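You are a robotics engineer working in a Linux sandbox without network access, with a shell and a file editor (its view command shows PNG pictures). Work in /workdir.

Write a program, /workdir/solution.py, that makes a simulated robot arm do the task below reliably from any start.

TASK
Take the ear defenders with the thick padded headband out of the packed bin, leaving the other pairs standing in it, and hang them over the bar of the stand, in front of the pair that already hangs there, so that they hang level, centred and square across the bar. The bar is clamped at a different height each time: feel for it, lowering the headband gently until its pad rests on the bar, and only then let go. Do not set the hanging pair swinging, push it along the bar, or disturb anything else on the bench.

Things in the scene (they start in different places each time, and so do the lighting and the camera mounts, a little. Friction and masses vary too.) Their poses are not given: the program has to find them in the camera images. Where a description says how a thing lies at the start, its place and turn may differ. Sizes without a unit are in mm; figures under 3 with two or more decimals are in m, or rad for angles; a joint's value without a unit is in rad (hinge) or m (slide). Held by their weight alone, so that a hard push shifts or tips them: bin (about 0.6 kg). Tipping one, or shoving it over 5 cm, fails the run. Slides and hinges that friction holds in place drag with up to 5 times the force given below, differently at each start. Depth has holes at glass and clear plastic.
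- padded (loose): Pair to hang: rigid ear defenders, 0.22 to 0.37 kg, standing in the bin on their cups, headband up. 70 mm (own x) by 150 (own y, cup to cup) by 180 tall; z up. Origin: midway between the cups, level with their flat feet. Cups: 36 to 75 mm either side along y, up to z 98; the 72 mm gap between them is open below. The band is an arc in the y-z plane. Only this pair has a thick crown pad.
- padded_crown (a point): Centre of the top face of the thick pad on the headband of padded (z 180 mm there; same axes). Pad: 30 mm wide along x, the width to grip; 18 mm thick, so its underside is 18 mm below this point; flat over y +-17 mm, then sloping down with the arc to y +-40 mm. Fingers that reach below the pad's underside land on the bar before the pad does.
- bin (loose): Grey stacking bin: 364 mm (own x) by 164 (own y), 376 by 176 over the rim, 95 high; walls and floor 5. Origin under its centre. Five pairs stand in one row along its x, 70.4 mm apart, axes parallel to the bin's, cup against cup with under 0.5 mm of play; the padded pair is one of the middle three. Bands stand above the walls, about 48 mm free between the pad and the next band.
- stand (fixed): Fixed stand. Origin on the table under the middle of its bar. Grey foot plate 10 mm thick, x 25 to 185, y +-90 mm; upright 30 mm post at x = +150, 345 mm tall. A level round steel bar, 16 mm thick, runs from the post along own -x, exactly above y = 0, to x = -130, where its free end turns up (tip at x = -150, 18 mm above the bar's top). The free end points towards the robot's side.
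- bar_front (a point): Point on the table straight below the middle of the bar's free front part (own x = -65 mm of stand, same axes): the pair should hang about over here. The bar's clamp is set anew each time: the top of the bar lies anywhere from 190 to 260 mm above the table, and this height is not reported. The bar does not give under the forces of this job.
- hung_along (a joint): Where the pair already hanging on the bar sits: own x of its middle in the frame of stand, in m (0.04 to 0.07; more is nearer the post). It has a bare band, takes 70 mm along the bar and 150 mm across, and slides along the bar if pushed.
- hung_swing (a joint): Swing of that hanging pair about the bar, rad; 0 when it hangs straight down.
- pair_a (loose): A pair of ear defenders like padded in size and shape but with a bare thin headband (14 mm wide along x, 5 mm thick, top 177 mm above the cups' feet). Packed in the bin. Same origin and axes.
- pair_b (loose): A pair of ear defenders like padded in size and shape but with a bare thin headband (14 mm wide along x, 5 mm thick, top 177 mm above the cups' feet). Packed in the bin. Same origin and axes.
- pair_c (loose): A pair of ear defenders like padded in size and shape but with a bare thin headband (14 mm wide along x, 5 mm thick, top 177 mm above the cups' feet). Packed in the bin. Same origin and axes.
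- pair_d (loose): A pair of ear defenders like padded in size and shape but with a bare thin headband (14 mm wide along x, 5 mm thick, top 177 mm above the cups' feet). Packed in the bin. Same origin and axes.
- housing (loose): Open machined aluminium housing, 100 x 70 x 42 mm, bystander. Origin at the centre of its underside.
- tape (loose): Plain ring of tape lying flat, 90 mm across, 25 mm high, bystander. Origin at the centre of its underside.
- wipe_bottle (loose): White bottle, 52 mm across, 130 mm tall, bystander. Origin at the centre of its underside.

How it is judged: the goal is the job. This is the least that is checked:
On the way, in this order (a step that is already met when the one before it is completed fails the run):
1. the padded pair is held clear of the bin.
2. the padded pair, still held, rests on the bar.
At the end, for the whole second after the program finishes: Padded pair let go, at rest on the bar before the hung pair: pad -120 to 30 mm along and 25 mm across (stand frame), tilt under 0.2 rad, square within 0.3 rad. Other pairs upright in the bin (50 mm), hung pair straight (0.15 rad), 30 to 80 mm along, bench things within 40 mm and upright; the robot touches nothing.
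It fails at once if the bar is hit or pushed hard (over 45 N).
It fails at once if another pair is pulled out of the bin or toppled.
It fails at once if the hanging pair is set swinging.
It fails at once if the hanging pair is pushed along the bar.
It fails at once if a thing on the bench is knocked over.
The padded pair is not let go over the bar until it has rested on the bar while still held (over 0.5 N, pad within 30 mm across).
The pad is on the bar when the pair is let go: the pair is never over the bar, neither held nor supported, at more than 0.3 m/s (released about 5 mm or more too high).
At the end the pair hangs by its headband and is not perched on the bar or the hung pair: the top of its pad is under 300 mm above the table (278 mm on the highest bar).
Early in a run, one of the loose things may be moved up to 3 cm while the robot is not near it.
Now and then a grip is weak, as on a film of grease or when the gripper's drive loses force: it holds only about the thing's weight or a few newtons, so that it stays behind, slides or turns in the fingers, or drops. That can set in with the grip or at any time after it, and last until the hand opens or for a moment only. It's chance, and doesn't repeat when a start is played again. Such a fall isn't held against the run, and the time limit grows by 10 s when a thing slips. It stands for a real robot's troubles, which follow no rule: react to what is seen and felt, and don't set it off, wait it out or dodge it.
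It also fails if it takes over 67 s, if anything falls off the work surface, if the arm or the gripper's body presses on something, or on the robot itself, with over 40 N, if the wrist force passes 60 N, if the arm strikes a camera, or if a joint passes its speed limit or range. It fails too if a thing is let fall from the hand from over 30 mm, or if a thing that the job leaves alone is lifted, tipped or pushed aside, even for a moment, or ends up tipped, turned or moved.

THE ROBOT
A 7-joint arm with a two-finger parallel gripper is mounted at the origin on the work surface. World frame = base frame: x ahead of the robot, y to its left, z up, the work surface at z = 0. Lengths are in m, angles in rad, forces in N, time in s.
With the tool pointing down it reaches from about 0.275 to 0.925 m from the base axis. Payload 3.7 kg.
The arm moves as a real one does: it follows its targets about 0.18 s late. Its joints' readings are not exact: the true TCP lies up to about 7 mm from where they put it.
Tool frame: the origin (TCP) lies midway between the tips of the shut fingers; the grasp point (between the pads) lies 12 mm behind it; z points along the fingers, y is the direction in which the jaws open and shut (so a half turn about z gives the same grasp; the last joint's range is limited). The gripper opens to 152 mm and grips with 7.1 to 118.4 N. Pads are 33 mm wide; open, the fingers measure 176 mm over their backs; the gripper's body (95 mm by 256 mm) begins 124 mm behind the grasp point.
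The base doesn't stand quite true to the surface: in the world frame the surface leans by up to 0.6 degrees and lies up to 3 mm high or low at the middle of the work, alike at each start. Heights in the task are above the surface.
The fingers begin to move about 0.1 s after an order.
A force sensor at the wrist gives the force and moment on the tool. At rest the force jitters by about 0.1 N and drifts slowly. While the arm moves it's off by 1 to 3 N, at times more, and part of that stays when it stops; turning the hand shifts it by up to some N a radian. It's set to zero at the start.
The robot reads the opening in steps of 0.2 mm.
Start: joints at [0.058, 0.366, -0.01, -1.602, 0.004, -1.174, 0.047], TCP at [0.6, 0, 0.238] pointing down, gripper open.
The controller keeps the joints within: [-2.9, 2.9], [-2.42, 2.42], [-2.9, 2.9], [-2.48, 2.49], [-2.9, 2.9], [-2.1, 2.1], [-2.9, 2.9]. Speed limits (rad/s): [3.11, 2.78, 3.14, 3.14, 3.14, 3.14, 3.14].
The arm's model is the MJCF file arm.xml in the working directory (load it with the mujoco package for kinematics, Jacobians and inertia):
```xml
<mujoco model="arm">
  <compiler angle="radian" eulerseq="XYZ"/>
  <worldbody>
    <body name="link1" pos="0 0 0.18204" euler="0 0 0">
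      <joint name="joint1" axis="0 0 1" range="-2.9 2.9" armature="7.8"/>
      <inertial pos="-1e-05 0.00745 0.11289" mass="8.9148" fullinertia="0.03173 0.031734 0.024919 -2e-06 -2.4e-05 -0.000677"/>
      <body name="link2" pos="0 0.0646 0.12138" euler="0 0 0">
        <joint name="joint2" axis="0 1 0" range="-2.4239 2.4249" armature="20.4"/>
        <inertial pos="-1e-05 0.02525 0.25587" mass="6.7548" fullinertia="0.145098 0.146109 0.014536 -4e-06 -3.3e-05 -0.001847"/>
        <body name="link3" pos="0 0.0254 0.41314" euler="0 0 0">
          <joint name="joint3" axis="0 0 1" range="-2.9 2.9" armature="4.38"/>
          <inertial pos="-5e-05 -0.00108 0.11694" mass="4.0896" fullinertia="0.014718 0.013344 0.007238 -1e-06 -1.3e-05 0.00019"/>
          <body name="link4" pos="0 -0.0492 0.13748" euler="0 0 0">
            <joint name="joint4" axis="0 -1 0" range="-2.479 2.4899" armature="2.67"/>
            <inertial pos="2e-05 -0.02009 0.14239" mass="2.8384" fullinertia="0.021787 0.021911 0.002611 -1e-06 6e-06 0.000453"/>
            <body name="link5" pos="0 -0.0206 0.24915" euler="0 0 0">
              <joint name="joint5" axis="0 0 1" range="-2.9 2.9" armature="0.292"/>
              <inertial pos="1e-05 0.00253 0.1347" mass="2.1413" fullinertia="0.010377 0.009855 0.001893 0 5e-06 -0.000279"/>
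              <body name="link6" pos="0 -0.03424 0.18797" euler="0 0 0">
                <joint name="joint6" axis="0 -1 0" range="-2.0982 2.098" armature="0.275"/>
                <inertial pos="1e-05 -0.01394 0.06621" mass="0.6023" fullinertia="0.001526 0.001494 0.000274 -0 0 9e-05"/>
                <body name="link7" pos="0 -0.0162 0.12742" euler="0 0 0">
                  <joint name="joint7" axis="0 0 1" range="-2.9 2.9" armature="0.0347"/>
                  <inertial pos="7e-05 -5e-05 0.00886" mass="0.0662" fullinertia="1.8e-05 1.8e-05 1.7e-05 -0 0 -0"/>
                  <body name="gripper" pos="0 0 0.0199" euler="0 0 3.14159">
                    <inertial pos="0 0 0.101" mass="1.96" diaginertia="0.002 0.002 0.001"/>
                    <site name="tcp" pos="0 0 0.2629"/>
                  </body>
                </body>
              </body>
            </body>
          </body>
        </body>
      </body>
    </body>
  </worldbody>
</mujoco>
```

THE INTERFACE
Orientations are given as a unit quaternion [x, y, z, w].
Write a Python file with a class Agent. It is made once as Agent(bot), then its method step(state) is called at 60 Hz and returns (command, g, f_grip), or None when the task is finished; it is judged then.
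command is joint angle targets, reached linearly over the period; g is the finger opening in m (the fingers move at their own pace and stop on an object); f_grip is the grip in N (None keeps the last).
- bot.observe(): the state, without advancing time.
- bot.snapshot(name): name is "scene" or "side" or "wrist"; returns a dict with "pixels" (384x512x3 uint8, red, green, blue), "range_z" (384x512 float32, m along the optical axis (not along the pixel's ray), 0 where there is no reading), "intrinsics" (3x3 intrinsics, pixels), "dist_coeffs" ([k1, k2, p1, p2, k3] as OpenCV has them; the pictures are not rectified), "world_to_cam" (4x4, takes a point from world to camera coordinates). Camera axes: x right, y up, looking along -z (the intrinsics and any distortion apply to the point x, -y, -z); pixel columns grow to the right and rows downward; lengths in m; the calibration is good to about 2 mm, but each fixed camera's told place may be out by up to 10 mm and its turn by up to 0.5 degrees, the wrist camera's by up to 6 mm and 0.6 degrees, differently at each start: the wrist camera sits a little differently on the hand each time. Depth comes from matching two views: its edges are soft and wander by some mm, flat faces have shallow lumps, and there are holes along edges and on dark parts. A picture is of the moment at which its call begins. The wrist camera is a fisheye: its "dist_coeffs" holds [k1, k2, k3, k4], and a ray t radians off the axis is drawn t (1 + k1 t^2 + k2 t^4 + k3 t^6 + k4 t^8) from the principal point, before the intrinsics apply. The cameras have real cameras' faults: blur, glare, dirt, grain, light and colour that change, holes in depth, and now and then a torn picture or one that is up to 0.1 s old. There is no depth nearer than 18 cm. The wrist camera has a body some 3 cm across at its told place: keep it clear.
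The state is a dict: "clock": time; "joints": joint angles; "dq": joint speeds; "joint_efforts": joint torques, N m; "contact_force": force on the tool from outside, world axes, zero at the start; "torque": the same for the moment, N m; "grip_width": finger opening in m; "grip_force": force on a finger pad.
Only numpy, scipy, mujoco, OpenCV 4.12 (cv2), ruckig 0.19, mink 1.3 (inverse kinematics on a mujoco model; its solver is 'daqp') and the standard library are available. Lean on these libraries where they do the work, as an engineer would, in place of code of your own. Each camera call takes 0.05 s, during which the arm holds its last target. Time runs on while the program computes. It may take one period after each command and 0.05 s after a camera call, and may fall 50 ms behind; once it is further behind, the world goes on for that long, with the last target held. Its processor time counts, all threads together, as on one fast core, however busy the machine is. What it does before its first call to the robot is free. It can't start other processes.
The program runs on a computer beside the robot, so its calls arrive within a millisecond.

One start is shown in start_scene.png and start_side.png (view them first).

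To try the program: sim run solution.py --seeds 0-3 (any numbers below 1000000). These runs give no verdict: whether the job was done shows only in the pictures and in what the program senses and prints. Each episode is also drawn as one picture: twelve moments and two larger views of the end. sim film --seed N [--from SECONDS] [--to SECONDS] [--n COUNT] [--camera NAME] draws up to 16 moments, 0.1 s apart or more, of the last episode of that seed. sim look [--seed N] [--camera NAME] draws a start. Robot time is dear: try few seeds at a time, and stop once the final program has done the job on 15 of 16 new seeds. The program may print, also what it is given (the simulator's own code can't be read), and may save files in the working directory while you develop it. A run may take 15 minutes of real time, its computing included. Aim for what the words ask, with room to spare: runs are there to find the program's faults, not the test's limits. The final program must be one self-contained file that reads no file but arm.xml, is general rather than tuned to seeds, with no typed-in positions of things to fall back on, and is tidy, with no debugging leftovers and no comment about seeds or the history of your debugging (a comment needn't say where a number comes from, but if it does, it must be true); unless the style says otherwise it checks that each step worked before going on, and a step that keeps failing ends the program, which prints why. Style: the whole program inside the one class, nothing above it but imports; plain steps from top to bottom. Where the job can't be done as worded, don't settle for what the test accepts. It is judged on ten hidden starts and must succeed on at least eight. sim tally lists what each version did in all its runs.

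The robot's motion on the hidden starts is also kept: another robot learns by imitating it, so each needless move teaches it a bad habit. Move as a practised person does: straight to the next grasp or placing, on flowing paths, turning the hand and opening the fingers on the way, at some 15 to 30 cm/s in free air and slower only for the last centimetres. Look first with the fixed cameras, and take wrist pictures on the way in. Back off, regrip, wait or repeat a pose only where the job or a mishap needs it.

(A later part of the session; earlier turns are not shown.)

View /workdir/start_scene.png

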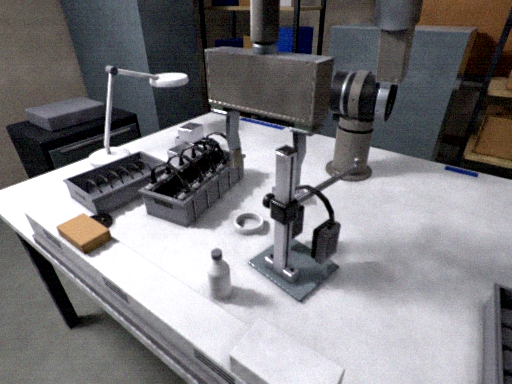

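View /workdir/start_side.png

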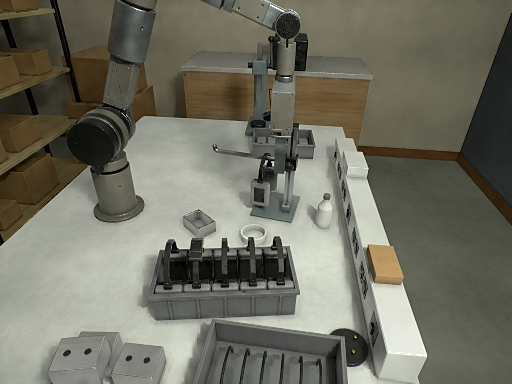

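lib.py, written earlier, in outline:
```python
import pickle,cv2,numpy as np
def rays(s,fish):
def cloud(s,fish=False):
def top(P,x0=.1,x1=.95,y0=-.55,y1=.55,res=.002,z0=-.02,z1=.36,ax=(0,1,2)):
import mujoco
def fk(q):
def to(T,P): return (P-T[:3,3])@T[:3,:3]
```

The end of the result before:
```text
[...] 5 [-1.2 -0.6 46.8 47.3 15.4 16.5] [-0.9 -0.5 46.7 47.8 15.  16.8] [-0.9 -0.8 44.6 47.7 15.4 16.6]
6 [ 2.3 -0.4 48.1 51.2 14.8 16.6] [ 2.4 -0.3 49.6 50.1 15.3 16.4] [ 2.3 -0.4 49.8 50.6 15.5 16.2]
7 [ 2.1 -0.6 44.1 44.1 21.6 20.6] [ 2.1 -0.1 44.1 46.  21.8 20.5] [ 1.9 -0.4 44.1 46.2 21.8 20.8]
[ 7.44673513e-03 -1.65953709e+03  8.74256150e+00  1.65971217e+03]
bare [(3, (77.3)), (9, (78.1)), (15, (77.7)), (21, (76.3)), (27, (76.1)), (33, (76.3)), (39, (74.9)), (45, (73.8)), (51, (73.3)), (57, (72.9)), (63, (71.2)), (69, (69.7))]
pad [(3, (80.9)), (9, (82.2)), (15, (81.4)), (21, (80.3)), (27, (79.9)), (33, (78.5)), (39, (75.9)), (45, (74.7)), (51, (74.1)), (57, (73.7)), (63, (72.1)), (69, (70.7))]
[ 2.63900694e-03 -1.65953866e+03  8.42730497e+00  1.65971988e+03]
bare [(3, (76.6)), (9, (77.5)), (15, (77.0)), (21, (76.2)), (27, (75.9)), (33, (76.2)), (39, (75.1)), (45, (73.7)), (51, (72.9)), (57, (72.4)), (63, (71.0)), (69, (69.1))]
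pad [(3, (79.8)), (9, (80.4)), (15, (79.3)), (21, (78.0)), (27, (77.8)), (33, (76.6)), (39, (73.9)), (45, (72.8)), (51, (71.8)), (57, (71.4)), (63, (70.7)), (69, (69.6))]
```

```bash
cd /workdir; cat > solution.py <<'E'
import cv2
import mink
import mujoco
import numpy as np
import ruckig
from scipy.optimize import least_squares


class Agent:
    """Takes the padded ear defenders out of the bin and hangs them over the bar.

    A pose is [x, y, z, yaw] in the world frame. The job is the generator run();
    each yield in it is one control period.
    """

    DT = 1 / 60
    PITCH = 0.0704          # pair to pair in the bin
    HEIGHT = 0.180          # a pair's feet to the top of its pad
    PAD = 0.018             # thickness of the pad
    FLOOR = 0.005           # thickness of the bin's floor
    FRONT = -0.065          # where to hang, along the stand's x
    BITE = 0.0125           # how far the finger tips reach below the top of the pad
    OPEN = 0.066            # finger opening that splits the gaps beside the pad
    GRIP = 45.0
    FAST = 0.27

    class Failed(Exception):
        """The job cannot go on."""

    class Slipped(Exception):
        """The pair is no longer properly held."""

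    def __init__(self, bot):
        self.arm = mink.Configuration(mujoco.MjModel.from_xml_path("arm.xml"))
        self.sensed = mink.Configuration(self.arm.model)
        self.tool_task = mink.FrameTask("tcp", "site", 1.0, 1.0)
        self.posture_task = mink.PostureTask(self.arm.model, 0.01)
        self.bot = bot
        self.state = bot.observe()
        self.arm.update(self.state["joints"])
        self.posture_task.set_target(self.state["joints"])

        tool = self.tool()
        self.sideways, self.upward = ruckig.InputParameter(3), ruckig.InputParameter(1)
        self.sideways.current_position = [*tool[:2, 3], np.arctan2(tool[1, 0], tool[0, 0])]
        self.sideways.synchronization = ruckig.Synchronization.Phase
        self.sideways.max_velocity = [self.FAST, self.FAST, 1.4]
        self.sideways.max_acceleration = [0.55, 0.55, 3.0]
        self.sideways.max_jerk = [2.5, 2.5, 14.0]
        self.upward.current_position = [tool[2, 3]]
        self.upward.max_acceleration = [0.6]
        self.upward.max_jerk = [3.0]
        self.planners = [(axes, ruckig.Ruckig(n, self.DT), ruckig.OutputParameter(n))
                         for axes, n in ((self.sideways, 3), (self.upward, 1))]
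        self.move_over(self.command())
        self.move_to_height(tool[2, 3])

        self.opening = self.state["grip_width"]
        self.holding = False
        self.rays = {}
        self.mount = np.zeros(3)
        self.job = self.run()

    def step(self, state):
        self.state = state
        try:
            next(self.job)
        except StopIteration:
            return None
        except self.Failed as reason:
            print("Stopped:", reason)
            return None
        for axes, planner, output in self.planners:
            planner.update(axes, output)
            output.pass_to_input(axes)
        return self.joints_for(self.command()), self.opening, self.GRIP

    # ------------------------------------------------------------------ the job

    def run(self):
        self.calibrate_wrist_camera()
        self.survey()
        yield from self.approach_bin()
        yield from self.grip_pad()
        try:
            yield from self.carry_to_bar()
            yield from self.lower_onto_bar()
        except self.Slipped as reason:
            print("slip", reason, self.state["clock"])
            self.holding = False
            self.move_over(self.command())
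            self.move_to_height(self.command()[2])
            yield from self.wait(1.5)
            return
        yield from self.let_go()

    def approach_bin(self):
        """Rise clear of the stand's clamp, then swing over the pad, wrist camera towards the stand."""
        self.turn = np.copysign(np.pi / 2, self.stand[1] - self.pad[1])
        start = self.command()[2]
        self.move_to_height(start + 0.06)
        yield from self.until(lambda: self.command()[2] > start + 0.025)
        self.move_over(self.pad, self.turn)
        yield from self.wait(0.2)
        self.opening = self.OPEN
        yield from self.until(lambda: self.distance_left() < 0.06)
        self.move_to_height(self.pad[2] + 0.025, 0.08)
        yield from self.until(lambda: self.distance_left() < 0.001)
        yield from self.wait(0.15)
        self.pad = self.look_at_bin(search=True)
        self.move_over(self.pad, self.turn)
        yield from self.until(lambda: self.height_left() < 0.01)
        self.move_to_height(self.pad[2] + 0.01, 0.04)
        views = []
        for _ in range(3):
            views.append(self.look_at_bin(search=False))
            yield from self.wait(0.1)
        self.pad = np.median(views, axis=0)

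    def grip_pad(self):
        self.move_over(self.pad, self.turn)
        self.move_to_height(self.pad[2] - self.BITE, 0.05)
        yield from self.until(self.arrived)
        yield from self.wait(0.1)
        self.opening = 0.0
        yield from self.until(lambda: self.state["grip_force"] > 0.7 * self.GRIP, 1.2)
        yield from self.wait(0.1)
        if abs(self.state["grip_width"] - 0.030) > 0.004:
            raise self.Failed("no pad")
        self.holding = True

    def carry_to_bar(self):
        hang = self.HEIGHT - self.BITE
        start = self.command()[2]
        top = self.bar[2] + hang + 0.04
        self.move_to_height(top, 0.1)
        yield from self.until(lambda: self.command()[2] > start + 0.095)
        self.move_to_height(top)
        yield from self.until(lambda: self.command()[2] > start + 0.165)
        self.move_over(self.bar, self.turn)
        yield from self.until(lambda: self.distance_left() < 0.012)

    def lower_onto_bar(self):
        below = self.PAD - self.BITE
        self.move_to_height(self.command()[2] - 0.03, 0.06)
        yield from self.wait(0.35)
        self.bar = self.look_at_bar()
        self.move_over(self.bar, self.turn)
        self.move_to_height(self.bar[2] + below + 0.035, 0.18)
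        yield from self.until(lambda: self.height_left() < 0.004)
        self.move_to_height(self.bar[2] + below + 0.012, 0.035)
        yield from self.wait(0.15)
        views = []
        for _ in range(3):
            views.append(self.look_at_bar())
            yield from self.wait(0.08)
        self.bar = np.median(views, axis=0)
        self.move_over(self.bar, self.turn)
        self.move_to_height(self.bar[2] + below + 0.005, 0.035)
        yield from self.until(lambda: self.height_left() < 0.0005)
        self.move_to_height(self.bar[2] + below - 0.012, 0.005)
        yield from self.wait(0.3)
        forces = []
        while len(forces) < 8 or forces[-1] - np.median(forces[-30:]) < 2.0:
            if self.height_left() < 1e-5:
                raise self.Failed("no bar")
            yield from self.wait(self.DT)
            forces.append(self.state["contact_force"][2])
        self.move_to_height(self.tool()[2, 3] - 0.0003, 0.02)
        print("touch", self.tool()[2, 3] - self.bar[2], self.state["clock"])
        yield from self.wait(0.5)
        print("rest", self.state["contact_force"][2] - np.median(forces[-30:]))

    def let_go(self):
        self.holding = False
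        self.opening = self.OPEN
        yield from self.until(lambda: self.state["grip_width"] > 0.04, 1.0)
        self.move_to_height(self.command()[2] + 0.07, 0.15)
        yield from self.until(self.arrived)
        points = self.wrist_points()
        print("end", self.local(self.fit_pairs(points, self.bar + [0, 0, self.PAD, 0], [0])[None, :3], self.bar))

    # ------------------------------------------------------------------- moving

    def tool(self):
        """The tool frame by the joints' readings."""
        self.sensed.update(self.state["joints"])
        return self.sensed.get_transform_frame_to_world("tcp", "site").as_matrix()

    def command(self):
        x, y, yaw = self.sideways.current_position
        return np.array([x, y, self.upward.current_position[0], yaw])

    def joints_for(self, pose):
        down = mink.SO3.from_matrix(self.about_z(pose[3]) @ np.diag([1.0, -1.0, -1.0]))
        self.tool_task.set_target(mink.SE3.from_rotation_and_translation(down, pose[:3]))
        for _ in range(2):
            speed = mink.solve_ik(self.arm, [self.tool_task, self.posture_task], self.DT, "daqp", 1e-6)
            self.arm.integrate_inplace(speed, self.DT)
        return self.arm.q.copy()

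    def move_over(self, pose, turn=0.0):
        self.sideways.target_position = [pose[0], pose[1], pose[3] + turn]

    def move_to_height(self, z, speed=FAST):
        self.upward.target_position = [z]
        self.upward.max_velocity = [speed]

    def distance_left(self):
        return np.linalg.norm(self.command()[:2] - self.sideways.target_position[:2])

    def height_left(self):
        return abs(self.command()[2] - self.upward.target_position[0])

    def arrived(self):
        goal = [*self.sideways.target_position[:2], *self.upward.target_position]
        return np.linalg.norm(self.tool()[:3, 3] - goal) < 0.0015

    def until(self, done, timeout=6.0):
        """Let time run until done() holds, watching the grip. Returns whether it came to hold."""
        end = self.state["clock"] + timeout - 1e-6
        while not done():
            if self.state["clock"] >= end:
                return False
            yield
            if self.holding and self.state["grip_width"] < 0.022:
                raise self.Slipped("the fingers have closed on nothing")
        return True

    def wait(self, seconds):
        yield from self.until(lambda: False, seconds)

    # ------------------------------------------------------------------- seeing

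    @staticmethod
    def about_z(yaw):
        c, s = np.cos(yaw), np.sin(yaw)
        return np.array([[c, -s, 0], [s, c, 0], [0, 0, 1]])

    def local(self, points, pose):
        return (points - pose[:3]) @ self.about_z(pose[3])

    def shifted(self, pose, x=0.0, y=0.0, z=0.0, yaw=0.0):
        return pose + [*self.about_z(pose[3]) @ [x, y, z], yaw]

    def points(self, camera):
        """One depth picture as points in the world frame."""
        shot = self.bot.snapshot(camera)
        depth = shot["range_z"]
        if camera not in self.rays:
            v, u = np.indices(depth.shape)
            pixels = np.stack([u, v], axis=-1).reshape(-1, 1, 2).astype(float)
            undistort = cv2.fisheye.undistortPoints if camera == "wrist" else cv2.undistortPoints
            x, y = undistort(pixels, shot["intrinsics"], shot["dist_coeffs"]).reshape(-1, 2).T
            self.rays[camera] = np.c_[x, -y, -np.ones_like(x)], np.hypot(x, y) < 1.5
        rays, usable = self.rays[camera]
        seen = usable & (depth.ravel() > 0)
        to_world = np.linalg.inv(shot["world_to_cam"])
        return (rays[seen] * depth.ravel()[seen, None]) @ to_world[:3, :3].T + to_world[:3, 3]

    def wrist_points(self):
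        return self.points("wrist") - self.tool()[:3, :3] @ self.mount

    def levelled_points(self, camera):
        """A fixed camera's points, with z as the height above the table that it sees."""
        points = self.points(camera)
        table = points[(np.hypot(points[:, 0], points[:, 1]) < 0.8) & (points[:, 0] > 0.15)
                       & (abs(points[:, 2]) < 0.03)][::7]
        terms, flat = np.c_[table[:, :2], np.ones(len(table))], slice(None)
        for limit in (0.01, 0.005, 0.003, 0.003):
            plane = np.linalg.lstsq(terms[flat], table[flat, 2], rcond=None)[0]
            flat = abs(table[:, 2] - terms @ plane) < limit
        points[:, 2] -= points[:, :2] @ plane[:2] + plane[2]
        return points

    def calibrate_wrist_camera(self):
        """Find the camera's offset on the hand from where it sees the open fingers."""
        tool = self.tool()
        seen = (np.vstack([self.points("wrist") for _ in range(3)]) - tool[:3, 3]) @ tool[:3, :3]
        offsets = []
        for side in (-1, 1):
            x, out, up = seen[:, 0], side * seen[:, 1] - self.state["grip_width"] / 2, -seen[:, 2]
            finger = (abs(x) < 0.028) & (abs(out) < 0.016) & (up > 0.012) & (up < 0.06)
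            x, out, up = x[finger], out[finger], up[finger]
            face = np.median(out[(up < 0.035) & (abs(x) < 0.008)])
            ledge = np.median(up[(abs(out - face - 0.0016) < 0.0007) & (up > 0.036) & (abs(x) < 0.009)])
            edge = np.percentile(x[(abs(out - face) < 0.008) & (up < 0.045)], 95)
            # A finger's pad ends in a ledge 45.5 mm above its tip.
            offsets.append([edge - 0.016, side * face, 0.0455 - ledge])
        self.mount = np.mean(offsets, axis=0)
        if not np.all(abs(self.mount) < 0.012):
            raise self.Failed("the wrist camera does not see the fingers where they should be")

    def match(self, points, layers, centre, reach, yaws):
        """Best (score, pose) of a plan-view template. A layer is (lowest z, highest z, weight(x, y))."""
        cell, half = 0.005, 44
        size = int(reach / cell) + half
        points = points[(points[:, 2] > min(layer[0] for layer in layers))
                        & (abs(points[:, :2] - centre[:2]).max(axis=1) < size * cell)]
        index = np.round((points[:, :2] - centre[:2]) / cell).astype(int) + size
        plans = np.zeros((len(layers), 2 * size + 1, 2 * size + 1), np.float32)
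        for plan, (low, high, _) in zip(plans, layers):
            plan[tuple(index[(points[:, 2] > low) & (points[:, 2] < high)].T)] = 1
        gx, gy = np.mgrid[-half:half + 1, -half:half + 1] * cell
        best = (-np.inf, None)
        for yaw in yaws:
            x, y = np.cos(yaw) * gx + np.sin(yaw) * gy, np.cos(yaw) * gy - np.sin(yaw) * gx
            score = sum(cv2.matchTemplate(plan, weight(x, y).astype(np.float32), cv2.TM_CCORR)
                        for plan, (_, _, weight) in zip(plans, layers))
            if score.max() > best[0]:
                at = np.array(np.unravel_index(score.argmax(), score.shape))
                best = (score.max(), np.r_[centre[:2] + (at + half - size) * cell, 0, yaw])
        return best

    def match_bin(self, points, centre, reach, yaws):
        def bands(x, y):
            off = abs((x + self.PITCH / 2) % self.PITCH - self.PITCH / 2)
            on_band = (off < 0.011) & (abs(x) < 0.176) & (abs(y) < 0.05)
            return np.where(on_band, 2.0, -1.0 * ((abs(x) < 0.215) & (abs(y) < 0.11)))

        def rim(x, y):
            outside = np.maximum(abs(x) - 0.188, abs(y) - 0.088)
            return np.select([outside < -0.015, outside < 0.003, outside < 0.03], [0.3, 1.0, -1.0])

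        return self.match(points, [(0.15, 0.19, bands), (0.075, 0.105, rim)], centre, reach, yaws)

    def match_stand(self, points, centre, reach, yaws):
        def bar(x, y):
            return np.where((abs(y) < 0.012) & (x > -0.15) & (x < 0.165), 1.0,
                            -0.3 * ((abs(y) < 0.04) & (x > -0.2) & (x < 0)))

        def post(x, y):
            return 2.0 * ((abs(x - 0.15) < 0.022) & (abs(y) < 0.022))

        def post_and_cups(x, y):
            return post(x, y) + 0.5 * ((abs(x - 0.055) < 0.045) & (abs(abs(y) - 0.055) < 0.025))

        layers = [(0.18, 0.265, bar), (0.29, 0.35, post), (0.085, 0.12, post_and_cups)]
        return self.match(points, layers, centre, reach, yaws)

    def fit_pairs(self, points, crown, slots):
        """Refine the pose of a crown by the headbands that stand at the given slots along its x."""
        places = np.array(slots) * self.PITCH

        def errors(pose, points):
            x, y, z = self.local(points, pose).T
            along = x - places[abs(x[:, None] - places).argmin(axis=1)]
            radial = (np.hypot(y / 0.069, (z + 0.082) / 0.079) - 1) * 0.075
            return along, radial - 0.003 * ((abs(x) < 0.03) & (abs(y) < 0.04))

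        x, y, z = self.local(points, crown).T
        points = points[(x > places[0] - 0.035) & (x < places[-1] + 0.035) & (abs(y) < 0.09)
                        & (z > -0.06) & (z < 0.012)]
        points = points[::len(points) // 1500 + 1]
        for gate in (0.012, 0.005, 0.003):
            along, radial = errors(crown, points)
            band = points[(abs(radial) < gate) & (abs(along) < 0.017 + gate)]
            if len(band) < 40:
                return None
            crown = least_squares(lambda pose: (errors(pose, band) * np.array([[0.3], [1]])).ravel(),
                                  crown, method="lm", max_nfev=15).x
        return crown

    def pad_top(self, points, crown):
        """The points on the top of a headband near its crown, in the crown's frame."""
        near = self.local(points, crown)
        return near[(abs(near[:, 0]) < 0.024) & (abs(near[:, 1]) < 0.025) & (abs(near[:, 2] + 0.002) < 0.007)]

    def crown_widths(self, points, middle):
        """How wide the three middle headbands look."""
        tops = [self.pad_top(points, self.shifted(middle, slot * self.PITCH)) for slot in (-1, 0, 1)]
        return np.array([np.ptp(np.percentile(top[:, 0], [10, 90])) / 0.8 if len(top) > 8 else 0 for top in tops])

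    def fit_bar(self, points, bar, gate):
        """Refine the pose of a point on top of the bar, all but its place along the bar."""
        x, y, z = self.local(points, bar).T
        keep = (x > -0.06) & (x < 0.18) & (abs(y) < 0.025) & (abs(z) < gate + 0.008)
        if self.holding:
            keep &= abs(x) > 0.035
        points, z = points[keep], z[keep]
        counts, edges = np.histogram(z, np.arange(-gate - 0.008, gate + 0.008, 0.002))
        height = edges[np.convolve(counts, np.ones(3), "same").argmax()] + 0.003
        for width in (0.025, 0.014, 0.011):
            x, y, z = self.local(points, bar).T
            top = (abs(z - height + 0.002) < 0.005) & (abs(y) < width)
            if top.sum() < 30:
                return None
            slope, offset = np.polyfit(x[top], y[top], 1)
            bar = self.shifted(bar, y=offset, yaw=slope)
        return self.shifted(bar, z=np.median(z[top & (abs(y) < 0.005)]) + 0.0005)

    def survey(self):
        """Find the bin, the padded pair in it and the bar with the two fixed cameras."""
        views = [np.vstack([self.levelled_points(camera) for _ in range(2)]) for camera in ("scene", "side")]
        points = np.vstack(views)
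        centre, yaws = self.command(), np.radians(np.arange(-90, 90, 5))
        score, bin_pose = self.match_bin(points, centre, 0.5, yaws)
        if score < 600:
            raise self.Failed("the bin is not to be seen")
        middle = self.shifted(bin_pose, z=self.FLOOR + self.HEIGHT)
        fits = [self.fit_pairs(view, middle, range(-2, 3)) for view in views]
        widths = [self.crown_widths(view, fit) for view, fit in zip(views, fits) if fit is not None]
        self.slot = int(np.sum(widths, axis=0).argmax()) - 1
        self.pad = self.shifted(middle, self.slot * self.PITCH)

        x, y, _ = self.local(points, bin_pose).T
        points = points[(abs(x) > 0.21) | (abs(y) > 0.11)]
        score2, self.stand = self.match_stand(points, centre, 0.5, yaws)
        self.bar = self.fit_bar(points, self.shifted(self.stand, self.FRONT, z=0.225), 0.04)
        if score2 < 200 or self.bar is None:
            raise self.Failed("the stand is not to be seen")
        print("survey", self.mount, score, score2, np.array(widths), self.slot, self.pad, self.bar)

    def look_at_bin(self, search):
        """The pose of the pad's crown by the wrist camera."""
        points = self.wrist_points()
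        pad = self.pad
        if search:
            middle = self.shifted(pad, -self.slot * self.PITCH)
            middle = self.match_bin(points, middle, 0.06, middle[3] + np.radians([-5, 0, 5]))[1]
            middle = self.fit_pairs(points, self.shifted(middle, z=pad[2] - 0.003), range(-2, 3))
            widths = self.crown_widths(points, middle)
            self.slot = int(widths.argmax()) - 1
            pad = self.shifted(middle, self.slot * self.PITCH)
            print("widths", widths)
        pad = self.fit_pairs(points, pad, np.arange(-2, 3) - self.slot)
        top = self.pad_top(points, pad)
        x = np.mean(np.percentile(top[:, 0], [5, 95]))
        z = np.median(top[abs(top[:, 1]) < 0.012, 2])
        print("bin", self.state["clock"], pad, np.array([x, z]), len(top))
        return self.shifted(pad, x, z=z)

    def look_at_bar(self):
        points = self.wrist_points()
        bar = self.fit_bar(points, self.bar, 0.012)
        held = self.fit_pairs(points, self.shifted(np.r_[self.tool()[:3, 3], self.bar[3]], z=self.BITE), [0])
        print("bar", self.state["clock"], bar, None if held is None else held - np.r_[self.tool()[:3, 3], self.bar[3]])
        return bar
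E
cat > dev.py <<'E'
import sys;sys.path.insert(0,'/workdir')
import numpy as np,pickle,os,time,traceback
import solution
np.set_printoptions(precision=4,suppress=True,linewidth=200)
class Rec:
    def __init__(s,bot): s.bot=bot;s.pics=[]
    def observe(s): return s.bot.observe()
    def snapshot(s,n):
        st=s.bot.observe();p=s.bot.snapshot(n);s.pics.append((n,st,p));return p
class Agent(solution.Agent):
    def __init__(s,bot):
        s.rec=Rec(bot);s.log=[];super().__init__(s.rec)
    def step(s,st):
        try: r=super().step(st)
        except Exception: print(traceback.format_exc());r=None
        s.log.append((st,s.command(),s.opening))
        if r is None:
            for n in('wrist','scene','side'): s.rec.snapshot(n)
            tag='%06d'%(int(abs(s.rec.pics[-1][2]['world_to_cam'][0,3])*1e7)%1000000)
            pickle.dump((s.log,s.rec.pics),open(f'd/run{tag}.pkl','wb'));print('tag',tag)
        return r
E
cat > off.py <<'E'
import solution,pickle,numpy as np,time
np.set_printoptions(precision=4,suppress=True,linewidth=200)
class B:
    def __init__(s,o): s.o=o;s.i=0
    def observe(s): return s.o['state']
    def snapshot(s,n): s.i+=1;return s.o[n][s.i%3]
for k in range(8):
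    a=solution.Agent(B(pickle.load(open(f'd/cap{k}.pkl','rb'))));t=time.time();a.calibrate_wrist_camera();a.survey();print(time.time()-t)
E
python off.py
```

```text
survey [-0.0031  0.002  -0.0024] 1233.7998 474.99994 [[0.0248 0.0116 0.0125]
 [0.0206 0.     0.    ]] -1 [ 0.3952  0.3073  0.185  -0.1745] [ 0.3952 -0.1307  0.2384  0.1167]
1.3282732963562012
survey [-0.0033  0.0019 -0.0008] 1284.6 513.6 [[0.0146 0.0287 0.0133]
 [0.     0.0242 0.    ]] 0 [ 0.4945  0.3251  0.185  -0.1745] [ 0.4509 -0.0961  0.1988 -0.1802]
0.8020572662353516
survey [ 0.0001  0.0001 -0.0019] 1475.3 423.19998 [[0.     0.0144 0.0285]
 [0.008  0.008  0.0236]] 1 [ 0.5249 -0.3049  0.185   0.    ] [ 0.4     0.1489  0.2149 -0.1161]
0.7911057472229004
survey [0.0016 0.0002 0.0042] 1320.3999 531.0 [[0.0142 0.0266 0.012 ]
 [0.     0.0127 0.    ]] 0 [ 0.5545  0.1951  0.185  -0.1745] [ 0.4593 -0.2654  0.222  -0.1193]
1.0367512702941895
survey [-0.0025 -0.0042 -0.0012] 1397.3999 414.39996 [[0.0239 0.0128 0.0162]
 [0.0238 0.004  0.0081]] -1 [ 0.4202 -0.3171  0.185   0.1745] [ 0.4445  0.1906  0.2254 -0.0264]
1.0337815284729004
survey [ 0.     -0.001  -0.0012] 1375.9999 399.8 [[0.0039 0.0134 0.0111]
 [0.0266 0.0057 0.0065]] -1 [ 0.4343 -0.2338  0.185  -0.0873] [0.47   0.2066 0.2235 0.2219]
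1.183762550354004
survey [-0.0002  0.0023 -0.0043] 1300.7 503.59998 [[0.0134 0.0251 0.013 ]
 [0.     0.0219 0.    ]] 0 [0.4995 0.2851 0.185  0.    ] [ 0.4544 -0.1483  0.2278 -0.0695]
0.9287512302398682
survey [0.0051 0.002  0.001 ] 1345.7 431.4 [[0.     0.0149 0.0155]
 [0.0234 0.0062 0.0089]] 1 [ 0.5946 -0.231   0.185  -0.0873] [ 0.5156  0.272   0.2382 -0.1708]
0.8387866020202637
```

```bash
cd /workdir; sed -i 's/np.sum(widths, axis=0)/np.max(widths, axis=0)/' solution.py; sim run dev.py --seeds 0,5
```

```text
seed 0: ran (17.5 s, 0.52 s of it while the program computed)
  peaks (forces smoothed over 0.04 s; joint_speed as a share of its limit): {'wrist_N': 11.63, 'joint_speed': 0.64}
  printed:
    survey [-0.0029  0.0019 -0.0026] 1225.7 485.69995 [[0.0237 0.0143 0.0112]
     [0.0167 0.     0.    ]] -1 [ 0.3952  0.3073  0.185  -0.1745] [ 0.3952 -0.1308  0.2377  0.1063]
    widths [0.0284 0.0103 0.0122]
    bin 3.2333 [ 0.3988  0.308   0.1803 -0.1878] [ 0.0001 -0.001 ] 274
    bin 3.8667 [ 0.3982  0.3075  0.1806 -0.1857] [ 0.0005 -0.0011] 377
    bin 3.9667 [ 0.398   0.3075  0.1807 -0.1889] [ 0.0002 -0.001 ] 393
    bin 4.0667 [ 0.3978  0.3073  0.1806 -0.186 ] [ 0.0001 -0.0011] 397
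    bar 9.9167 [ 0.3953 -0.132   0.2324  0.1056] [ 0.0037 -0.0004  0.0139 -0.0789]
    bar 11.2 [ 0.3954 -0.1323  0.2319  0.092 ] [ 0.004  -0.0007  0.014  -0.0924]
    bar 11.2833 [ 0.3953 -0.1323  0.2319  0.0955] [ 0.0038 -0.0004  0.014  -0.0857]
    bar 11.3667 [ 0.3954 -0.1323  0.2319  0.0935] [ 0.0038 -0.0006  0.014  -0.0888]
    touch 0.004935030765892551 14.2167
    rest 14.084973048473696
    end [[0.0011 0.0014 0.0189]]
    tag 466966
seed 5: ran (17.17 s, 0.57 s of it while the program computed)
  peaks (forces smoothed over 0.04 s; joint_speed as a share of its limit): {'wrist_N': 6.73, 'joint_speed': 0.59}
  printed:
    survey [0.005  0.002  0.0008] 1330.4 432.19998 [[0.     0.0144 0.0114]
     [0.0244 0.0064 0.0067]] -1 [ 0.4544 -0.2188  0.185  -0.0873] [ 0.5156  0.2719  0.2378 -0.1698]
    widths [0.0272 0.0108 0.0118]
    bin 3.0833 [ 0.4494 -0.216   0.1789 -0.0878] [ 0.0008 -0.001 ] 267
    bin 3.6833 [ 0.4486 -0.2151  0.1786 -0.0949] [ 0.     -0.0007] 253
    bin 3.7833 [ 0.4489 -0.2155  0.1787 -0.0951] [ 0.001  -0.0006] 362
    bin 3.8833 [ 0.4488 -0.215   0.1785 -0.0957] [ 0.0006 -0.0006] 369
    bar 9.9667 [ 0.5155  0.2718  0.2326 -0.1701] [-0.0033  0.0004  0.0129 -0.0692]
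    bar 11.25 [ 0.5159  0.2741  0.2323 -0.1957] [-0.0025  0.0004  0.0128 -0.0424]
    bar 11.3333 [ 0.5159  0.274   0.2324 -0.1924] [-0.0038  0.0005  0.013  -0.0802]
    bar 11.4167 [ 0.516   0.2742  0.2323 -0.1949] [-0.0032  0.0005  0.0129 -0.0634]
    touch 0.006600159928386556 13.95
    rest 9.698289611741949
    end [[-0.0001 -0.0017  0.0198]]
    tag 305219
seed 0 drawn, picture: /workdir/pics/film_12_0.png
seed 5 drawn, picture: /workdir/pics/film_12_5.png
2 run
```

View /workdir/pics/film_12_0.png

```bash
cd /workdir; cat > pl.py <<'E'
from lib import *
import sys
def plot(t,Y,lo,hi,name,W=1500,H=170):
    im=np.full((H,W,3),255,np.uint8);T=t[-1]
    for s in range(int(T)+1): x=int(s/T*(W-1));im[:,x]=225;cv2.putText(im,str(s),(x,H-3),0,.35,(0,0,0))
    im[min(H-1,int(hi/(hi-lo)*H))]=180;im[-1]=0
    for y,c in zip(np.atleast_2d(Y.T),[(0,0,220),(0,160,0),(220,0,0),(0,0,0)]):
        cv2.polylines(im,[np.c_[t/T*(W-1),np.clip((hi-y)/(hi-lo)*H,0,H-1)].astype(np.int32)],0,c)
    cv2.putText(im,f'{name} [{lo},{hi}]',(5,12),0,.45,(0,0,0));return im
out=[]
for tag in sys.argv[1:]:
    log,pics=pickle.load(open(f'd/run{tag}.pkl','rb'))
    t=np.array([l[0]['clock'] for l in log]);P=np.array([fk(l[0]['joints'])[:3,3] for l in log]);g=lambda k:np.array([l[0][k] for l in log])
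    out+=[plot(t,np.gradient(P,t,axis=0),-.32,.32,tag+' vel'),plot(t,g('contact_force'),-8,16,'F'),plot(t,g('torque'),-1,1,'M'),plot(t,np.c_[g('grip_width')*1e3,g('grip_force'),P[:,2]*200],0,100,'w,f,z')]
cv2.imwrite('t.png',np.vstack(out))
E
python pl.py 466966 305219
```

View /workdir/t.png

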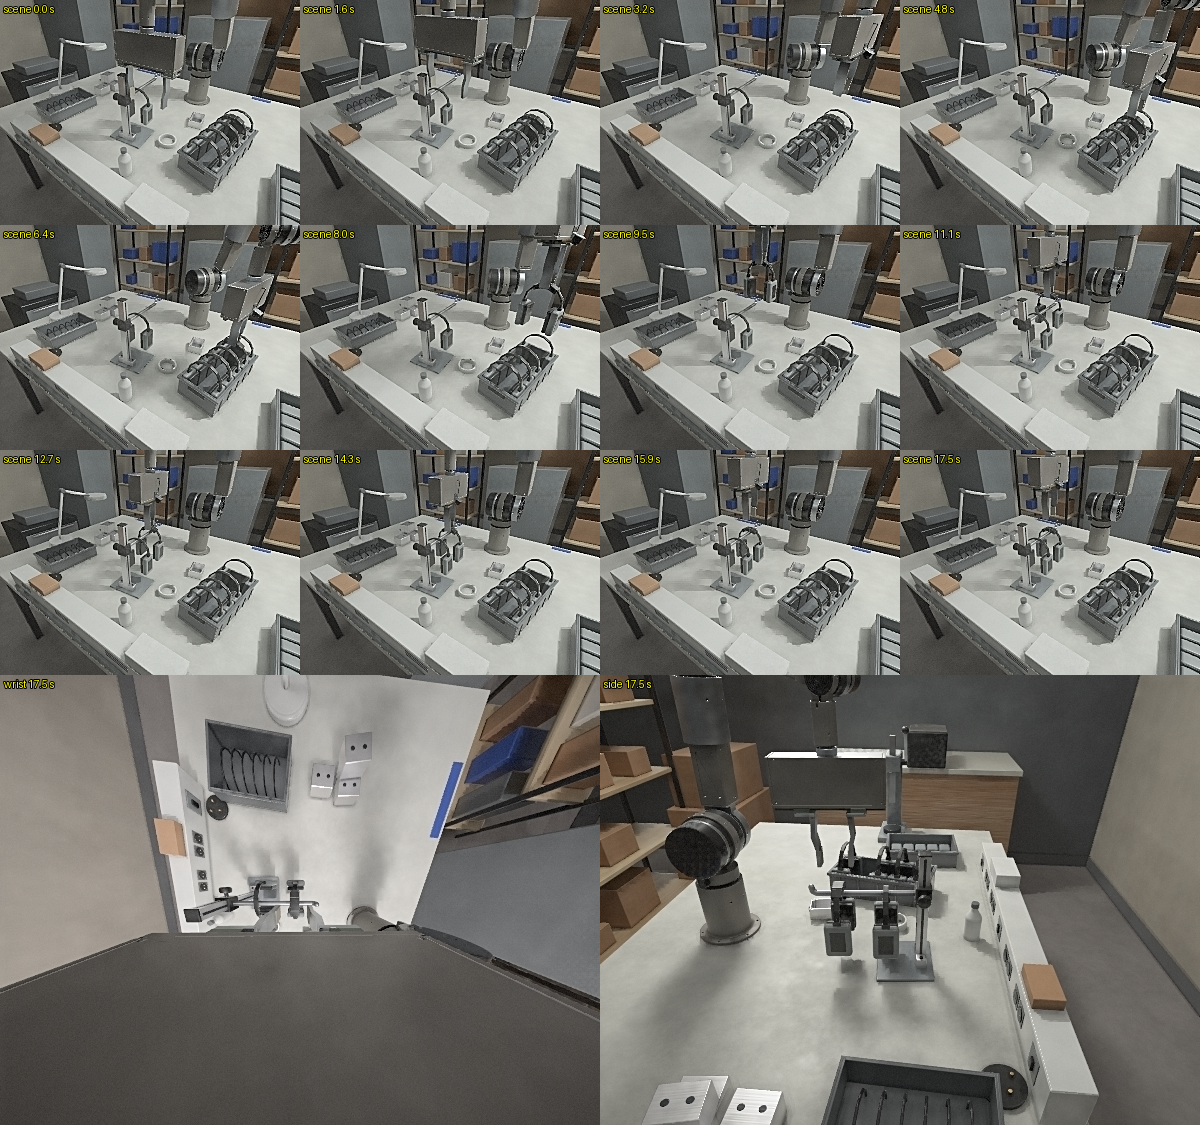

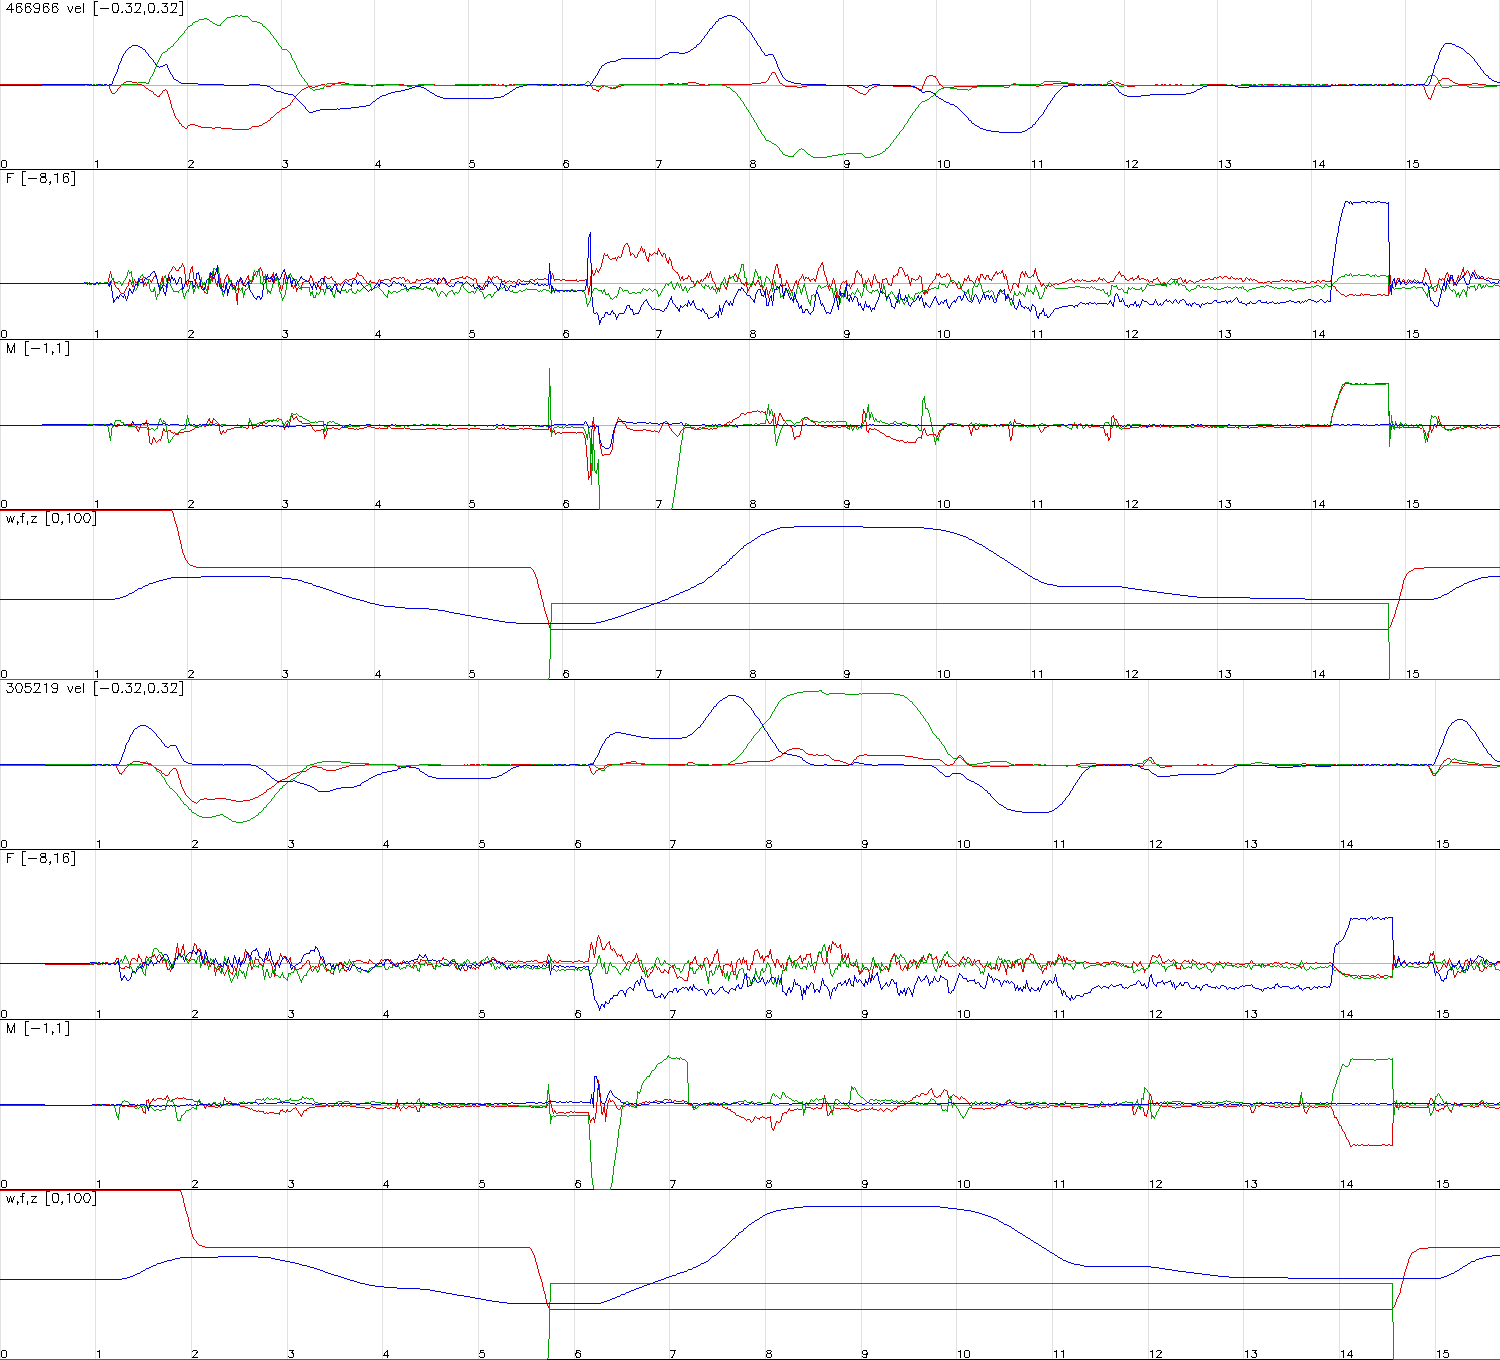

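```bash
cd /workdir; cat > lift.py <<'E'
from lib import *
from scipy.spatial.transform import Rotation as R
import sys
np.set_printoptions(precision=2,suppress=True,linewidth=200)
for tag in sys.argv[1:]:
    log,pics=pickle.load(open(f'd/run{tag}.pkl','rb'))
    i=next(i for i,l in enumerate(log) if l[0]['grip_force']>10);T0=fk(log[i-3][0]['joints']);print('cmd err',(T0[:3,3]-log[i][1][:3])*1e3)
    for st,c,o in log[i-3:i+150:4]:
        T=np.linalg.inv(T0)@fk(st['joints'])
        print(round(st['clock'],2),T[:3,3]*1e3,R.from_matrix(T[:3,:3]).as_rotvec()*1e3,(T@[0,0,.165,1])[:2]*1e3,st['contact_force']@T0[:3,:3],st['torque']@T0[:3,:3],(st['joints']-log[i-3][0]['joints'])*1e3)
        if T[2,3]<-.12:break
E
python lift.py 466966 305219; sim film --seed 0 --from 5.6 --to 7.6 --n 12 --camera side
```

```text
cmd err [ 0.6  -0.38  0.07]
5.83 [0. 0. 0.] [ 0.  0. -0.] [ 0. -0.] [ 0.86 -0.66  0.27] [0.02 0.05 0.  ] [0. 0. 0. 0. 0. 0. 0.]
5.9 [-0.04  0.02  0.01] [-0.08 -0.14 -0.01] [-0.06  0.04] [ 0.72 -1.54  0.4 ] [0.07 0.07 0.  ] [-0.01  0.01 -0.04 -0.    0.21  0.04 -0.18]
5.97 [-0.03  0.05  0.02] [-0.12 -0.12 -0.03] [-0.05  0.07] [ 1.16 -0.75  1.06] [ 0.05  0.08 -0.01] [ 0.01  0.01 -0.03 -0.03  0.22  0.02 -0.18]
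6.03 [-0.04  0.06  0.02] [-0.13 -0.12 -0.03] [-0.05  0.08] [ 0.95 -0.62  0.96] [ 0.03  0.08 -0.01] [ 0.01  0.01 -0.02 -0.02  0.22  0.01 -0.17]
6.1 [-0.03  0.06  0.02] [-0.13 -0.11 -0.03] [-0.05  0.08] [ 0.79 -0.56  0.98] [ 0.04  0.08 -0.01] [ 0.01  0.01 -0.03 -0.02  0.22  0.   -0.18]
6.17 [-0.02  0.05  0.02] [-0.13 -0.11 -0.02] [-0.04  0.07] [ 0.94 -0.43  1.03] [ 0.04  0.08 -0.  ] [ 0.    0.   -0.03 -0.02  0.22  0.   -0.18]
6.23 [-0.03  0.05  0.02] [-0.12 -0.1  -0.04] [-0.05  0.07] [ 0.95 -0.55  1.05] [ 0.04  0.09 -0.  ] [ 0.02  0.01 -0.03 -0.02  0.21  0.01 -0.18]
6.3 [-0.53  0.32  0.1 ] [-0.47  0.07  2.88] [-0.52  0.4 ] [ 2.44 -0.46 -7.11] [0.28 0.54 0.02] [-1.53 -0.25  3.08  0.08 -1.   -0.23  4.81]
6.37 [-0.31  1.16 -0.99] [-1.73  3.68  2.15] [0.3  1.45] [ 0.36 -2.23  4.1 ] [ 0.56 -0.1   0.01] [ -9.98  -4.44  17.08  -0.02 -10.62  -5.34  14.25]
6.43 [ 0.21  2.18 -4.78] [-3.19  6.29  0.34] [1.25 2.71] [ 0.87 -3.51  4.76] [1.68 0.04 0.25] [-25.26 -15.18  39.85  -0.01 -25.38 -15.08  26.95]
6.5 [  0.54   2.49 -10.23] [-3.36  5.76 -0.29] [1.49 3.04] [ 0.81 -3.82  4.35] [ 1.89 -0.01  0.27] [-44.5  -29.57  65.9    0.01 -40.65 -25.17  40.24]
6.57 [  1.42   3.24 -16.07] [-4.68  5.86 -0.72] [2.39 4.01] [ 1.1  -3.98  4.41] [ 1.92 -0.37  0.02] [-65.38 -44.59  93.26   0.04 -55.23 -37.52  52.94]
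6.63 [  1.66   3.74 -22.36] [-5.66  5.5  -0.91] [2.57 4.67] [ 0.07 -3.87  4.21] [ 1.7  -0.38 -0.04] [-86.56 -59.03 120.96   1.72 -68.69 -50.9   65.43]
6.7 [  1.55   3.75 -29.  ] [-5.83  5.12 -1.08] [2.39 4.71] [-0.11 -5.74  3.19] [ 1.73 -0.29 -0.03] [-107.41  -72.54  147.97    4.95  -81.4   -64.91   77.26]
6.77 [  1.47   3.73 -35.64] [-6.03  4.97 -1.2 ] [2.29 4.73] [ 0.56 -4.22  4.34] [ 1.72 -0.26 -0.02] [-127.6   -85.2   173.81    8.75  -92.77  -79.34   87.93]
6.83 [  1.4    3.71 -42.25] [-6.17  4.87 -1.27] [2.21 4.72] [ 0.58 -4.83  3.5 ] [ 1.73 -0.26 -0.03] [-146.95  -97.08  198.32   13.01 -102.81  -93.91   97.46]
6.9 [  1.33   3.69 -48.86] [-6.31  4.83 -1.39] [2.13 4.73] [ 0.32 -3.79  2.34] [ 1.74 -0.26 -0.02] [-165.4  -108.24  221.5    17.76 -111.64 -108.65  105.92]
6.97 [  1.26   3.67 -55.47] [-6.42  4.81 -1.48] [2.06 4.73] [ 0.36 -4.25  3.68] [ 1.74 -0.25 -0.02] [-182.95 -118.76  243.35   22.98 -119.38 -123.5   113.4 ]
7.03 [  1.18   3.65 -62.09] [-6.53  4.8  -1.57] [1.98 4.73] [ 0.99 -5.16  3.75] [ 1.75 -0.24 -0.01] [-199.63 -128.7   263.98   28.65 -126.15 -138.47  120.05]
7.1 [  1.16   3.54 -69.17] [-6.55  5.15 -1.61] [2.01 4.62] [-0.43 -4.12  3.51] [ 1.57 -0.34 -0.02] [-215.8  -138.37  283.8    35.54 -132.5  -154.77  126.25]
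7.17 [  0.92   3.34 -77.08] [-6.35  4.95 -1.72] [1.74 4.39] [-0.86 -2.86  1.88] [ 1.09 -0.15 -0.01] [-231.74 -148.31  303.2    44.02 -138.09 -172.52  131.77]
7.23 [  0.75   3.12 -85.19] [-5.96  4.34 -1.7 ] [1.47 4.1 ] [-0.45 -1.46  3.42] [ 0.54  0.04 -0.02] [-247.18 -158.22  321.6    52.79 -142.84 -190.23  136.53]
7.3 [  0.61   2.88 -93.17] [-5.5   3.5  -1.35] [1.19 3.79] [ 0.95 -0.54  3.32] [0.05 0.04 0.01] [-262.07 -167.68  339.03   61.62 -146.82 -207.41  140.81]
7.37 [   0.51    2.45 -101.37] [-4.71  2.78 -0.97] [0.97 3.23] [ 0.46 -0.94  3.11] [0.02 0.03 0.  ] [-276.97 -176.82  356.21   71.17 -150.71 -224.96  144.77]
7.43 [   0.45    1.87 -110.46] [-3.79  2.33 -0.66] [0.83 2.49] [-0.   -0.32  3.55] [0.06 0.04 0.01] [-292.84 -186.17  374.29   82.5  -154.66 -244.69  148.53]
7.5 [   0.47    1.64 -120.94] [-3.71  2.23 -0.36] [0.84 2.25] [ 0.41 -0.37  3.53] [ 0.04  0.02 -0.  ] [-310.26 -196.21  394.12   96.31 -158.03 -268.46  152.16]
cmd err [0.38 0.37 0.18]
5.7 [ 0. -0.  0.] [-0. -0. -0.] [ 0. -0.] [-0.71  0.38  0.45] [-0.02 -0.02 -0.02] [0. 0. 0. 0. 0. 0. 0.]
5.77 [ 0.01 -0.03  0.03] [ 0.05 -0.01  0.2 ] [ 0.01 -0.04] [-0.52  0.46  0.66] [-0.14 -0.01 -0.04] [-0.01  0.    0.04 -0.08 -0.04  0.03  0.26]
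5.83 [ 0.01 -0.04  0.04] [ 0.08 -0.01  0.2 ] [ 0.01 -0.05] [-0.89  0.27  0.55] [-0.13 -0.07 -0.03] [ 0.    0.01  0.03 -0.1  -0.05  0.04  0.27]
5.9 [ 0.01 -0.04  0.03] [ 0.06 -0.01  0.2 ] [ 0.01 -0.05] [-0.91  0.41  0.59] [-0.13 -0.08 -0.03] [-0.   -0.01  0.03 -0.1  -0.05  0.04  0.26]
5.97 [ 0.01 -0.05  0.04] [ 0.08 -0.    0.22] [ 0.01 -0.07] [-0.87  0.29  0.5 ] [-0.13 -0.07 -0.04] [-0.01 -0.    0.03 -0.11 -0.04  0.03  0.26]
6.03 [ 0.01 -0.05  0.03] [ 0.07 -0.01  0.22] [ 0.   -0.06] [-0.91  0.4   0.74] [-0.13 -0.08 -0.03] [-0.01 -0.    0.02 -0.1  -0.05  0.03  0.27]
6.1 [ 0.01 -0.05  0.04] [ 0.08 -0.01  0.21] [ 0.01 -0.06] [-0.72  0.22  0.41] [-0.13 -0.07 -0.03] [-0.01  0.    0.04 -0.11 -0.05  0.03  0.27]
6.17 [ 0.04 -0.12  0.03] [0.28 0.05 0.22] [ 0.05 -0.17] [-1.36  2.51  2.25] [-0.53 -0.16 -0.02] [-0.01  0.01  0.04 -0.08 -0.04 -0.2   0.28]
6.23 [ 0.02 -2.1  -0.55] [ 5.36  0.95 -0.79] [ 0.17 -2.99] [-0.08  2.84  5.46] [-1.74  0.11 -0.33] [ 0.99  0.04 -1.99  1.48  0.03 -6.82 -1.77]
6.3 [-1.21 -2.97 -4.02] [ 9.53  0.15 -0.66] [-1.18 -4.54] [-0.47  2.07  5.87] [-1.39  0.02 -0.02] [  5.3   -1.06  -8.73   9.25   0.02 -19.35  -4.02]
6.37 [ -2.1   -3.16 -10.3 ] [10.68 -0.41 -0.07] [-2.17 -4.92] [0.22 3.1  5.5 ] [-1.19  0.19 -0.15] [ 11.9   -5.73 -18.18  19.95   2.39 -35.48  -7.58]
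6.43 [ -2.06  -2.93 -18.05] [ 9.41 -0.29  1.09] [-2.11 -4.48] [-0.47  1.68  4.47] [-0.6   0.06 -0.08] [ 19.67 -12.94 -27.98  31.25   6.46 -52.65 -10.64]
6.5 [ -1.81  -2.76 -26.15] [ 7.78 -0.5   1.61] [-1.89 -4.04] [-1.15  1.41  3.8 ] [-0.08 -0.   -0.03] [ 27.68 -20.84 -37.35  42.43   9.94 -69.97 -13.31]
6.57 [ -1.36  -2.38 -34.  ] [ 5.87 -0.58  1.44] [-1.46 -3.35] [-1.04  0.34  3.53] [ 0.03 -0.   -0.01] [ 35.5  -28.26 -46.04  53.47  13.22 -86.49 -16.  ]
6.63 [ -0.96  -1.64 -41.5 ] [ 3.68 -0.71  0.95] [-1.07 -2.25] [0.   0.6  3.19] [-0.03  0.   -0.02] [  42.91  -34.81  -54.02   64.62   16.12 -101.99  -18.48]
6.7 [ -0.57  -1.2  -48.63] [ 2.6  -0.62  0.46] [-0.67 -1.63] [ 0.36 -0.78  1.86] [ 0.21  0.   -0.01] [  49.81  -40.56  -61.48   75.72   18.59 -117.8   -20.67]
6.77 [ -0.28  -1.05 -55.48] [ 2.27 -0.42  0.09] [-0.34 -1.43] [-1.23 -1.95  3.83] [ 0.33  0.   -0.01] [  56.2   -45.78  -68.62   86.67   20.72 -133.69  -22.72]
6.83 [ -0.1   -0.91 -62.21] [ 2.04 -0.25 -0.15] [-0.14 -1.25] [-0.91 -0.68  4.4 ] [ 0.41  0.   -0.02] [  62.17  -50.64  -75.42   97.67   22.58 -149.37  -24.55]
6.9 [ -0.01  -0.79 -68.92] [ 1.82 -0.14 -0.22] [-0.03 -1.09] [-0.2  -1.05  4.88] [ 0.5  -0.   -0.03] [  67.75  -55.32  -81.89  108.76   24.22 -164.96  -26.14]
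6.97 [  0.02  -0.69 -75.62] [ 1.63 -0.05 -0.2 ] [ 0.02 -0.96] [-0.15 -1.14  4.59] [ 0.56  0.01 -0.03] [  73.    -59.84  -88.07  119.92   25.66 -180.5   -27.57]
7.03 [  0.02  -0.56 -82.32] [ 1.36  0.01 -0.11] [ 0.02 -0.78] [-0.55 -0.29  4.17] [ 0.54 -0.02 -0.03] [  77.99  -64.22  -93.95  131.2    26.95 -195.93  -28.81]
7.1 [  0.    -0.41 -89.05] [ 1.01  0.01 -0.06] [ 0.   -0.58] [-0.85 -1.86  3.65] [ 0.54 -0.01 -0.02] [  82.74  -68.5   -99.52  142.6    28.09 -211.3   -29.92]
7.17 [ -0.    -0.34 -95.88] [ 0.87  0.07 -0.03] [ 0.01 -0.48] [-0.22 -2.39  3.35] [ 0.53 -0.01 -0.02] [  87.35  -72.67 -104.93  154.3    29.11 -227.09  -30.96]
7.23 [  -0.02    0.1  -103.28] [-0.01  0.06  0.03] [-0.01  0.11] [-0.64  0.09  3.81] [-0.01  0.01 -0.01] [  92.11  -76.95 -110.4   167.23   30.25 -243.47  -31.9 ]
7.3 [  -0.01    0.31 -111.88] [-0.21  0.08 -0.06] [0.   0.35] [-0.79 -0.18  3.81] [-0.01  0.   -0.01] [  97.3   -81.66 -116.29  182.42   31.18 -263.22  -32.86]
7.37 [   0.04    0.18 -122.13] [ 0.33  0.26 -0.06] [0.08 0.13] [-0.14  0.64  4.05] [ 0.01  0.01 -0.01] [ 103.09  -87.   -122.92  200.72   32.07 -287.49  -33.78]
picture: /workdir/pics/part_0_0.png
```

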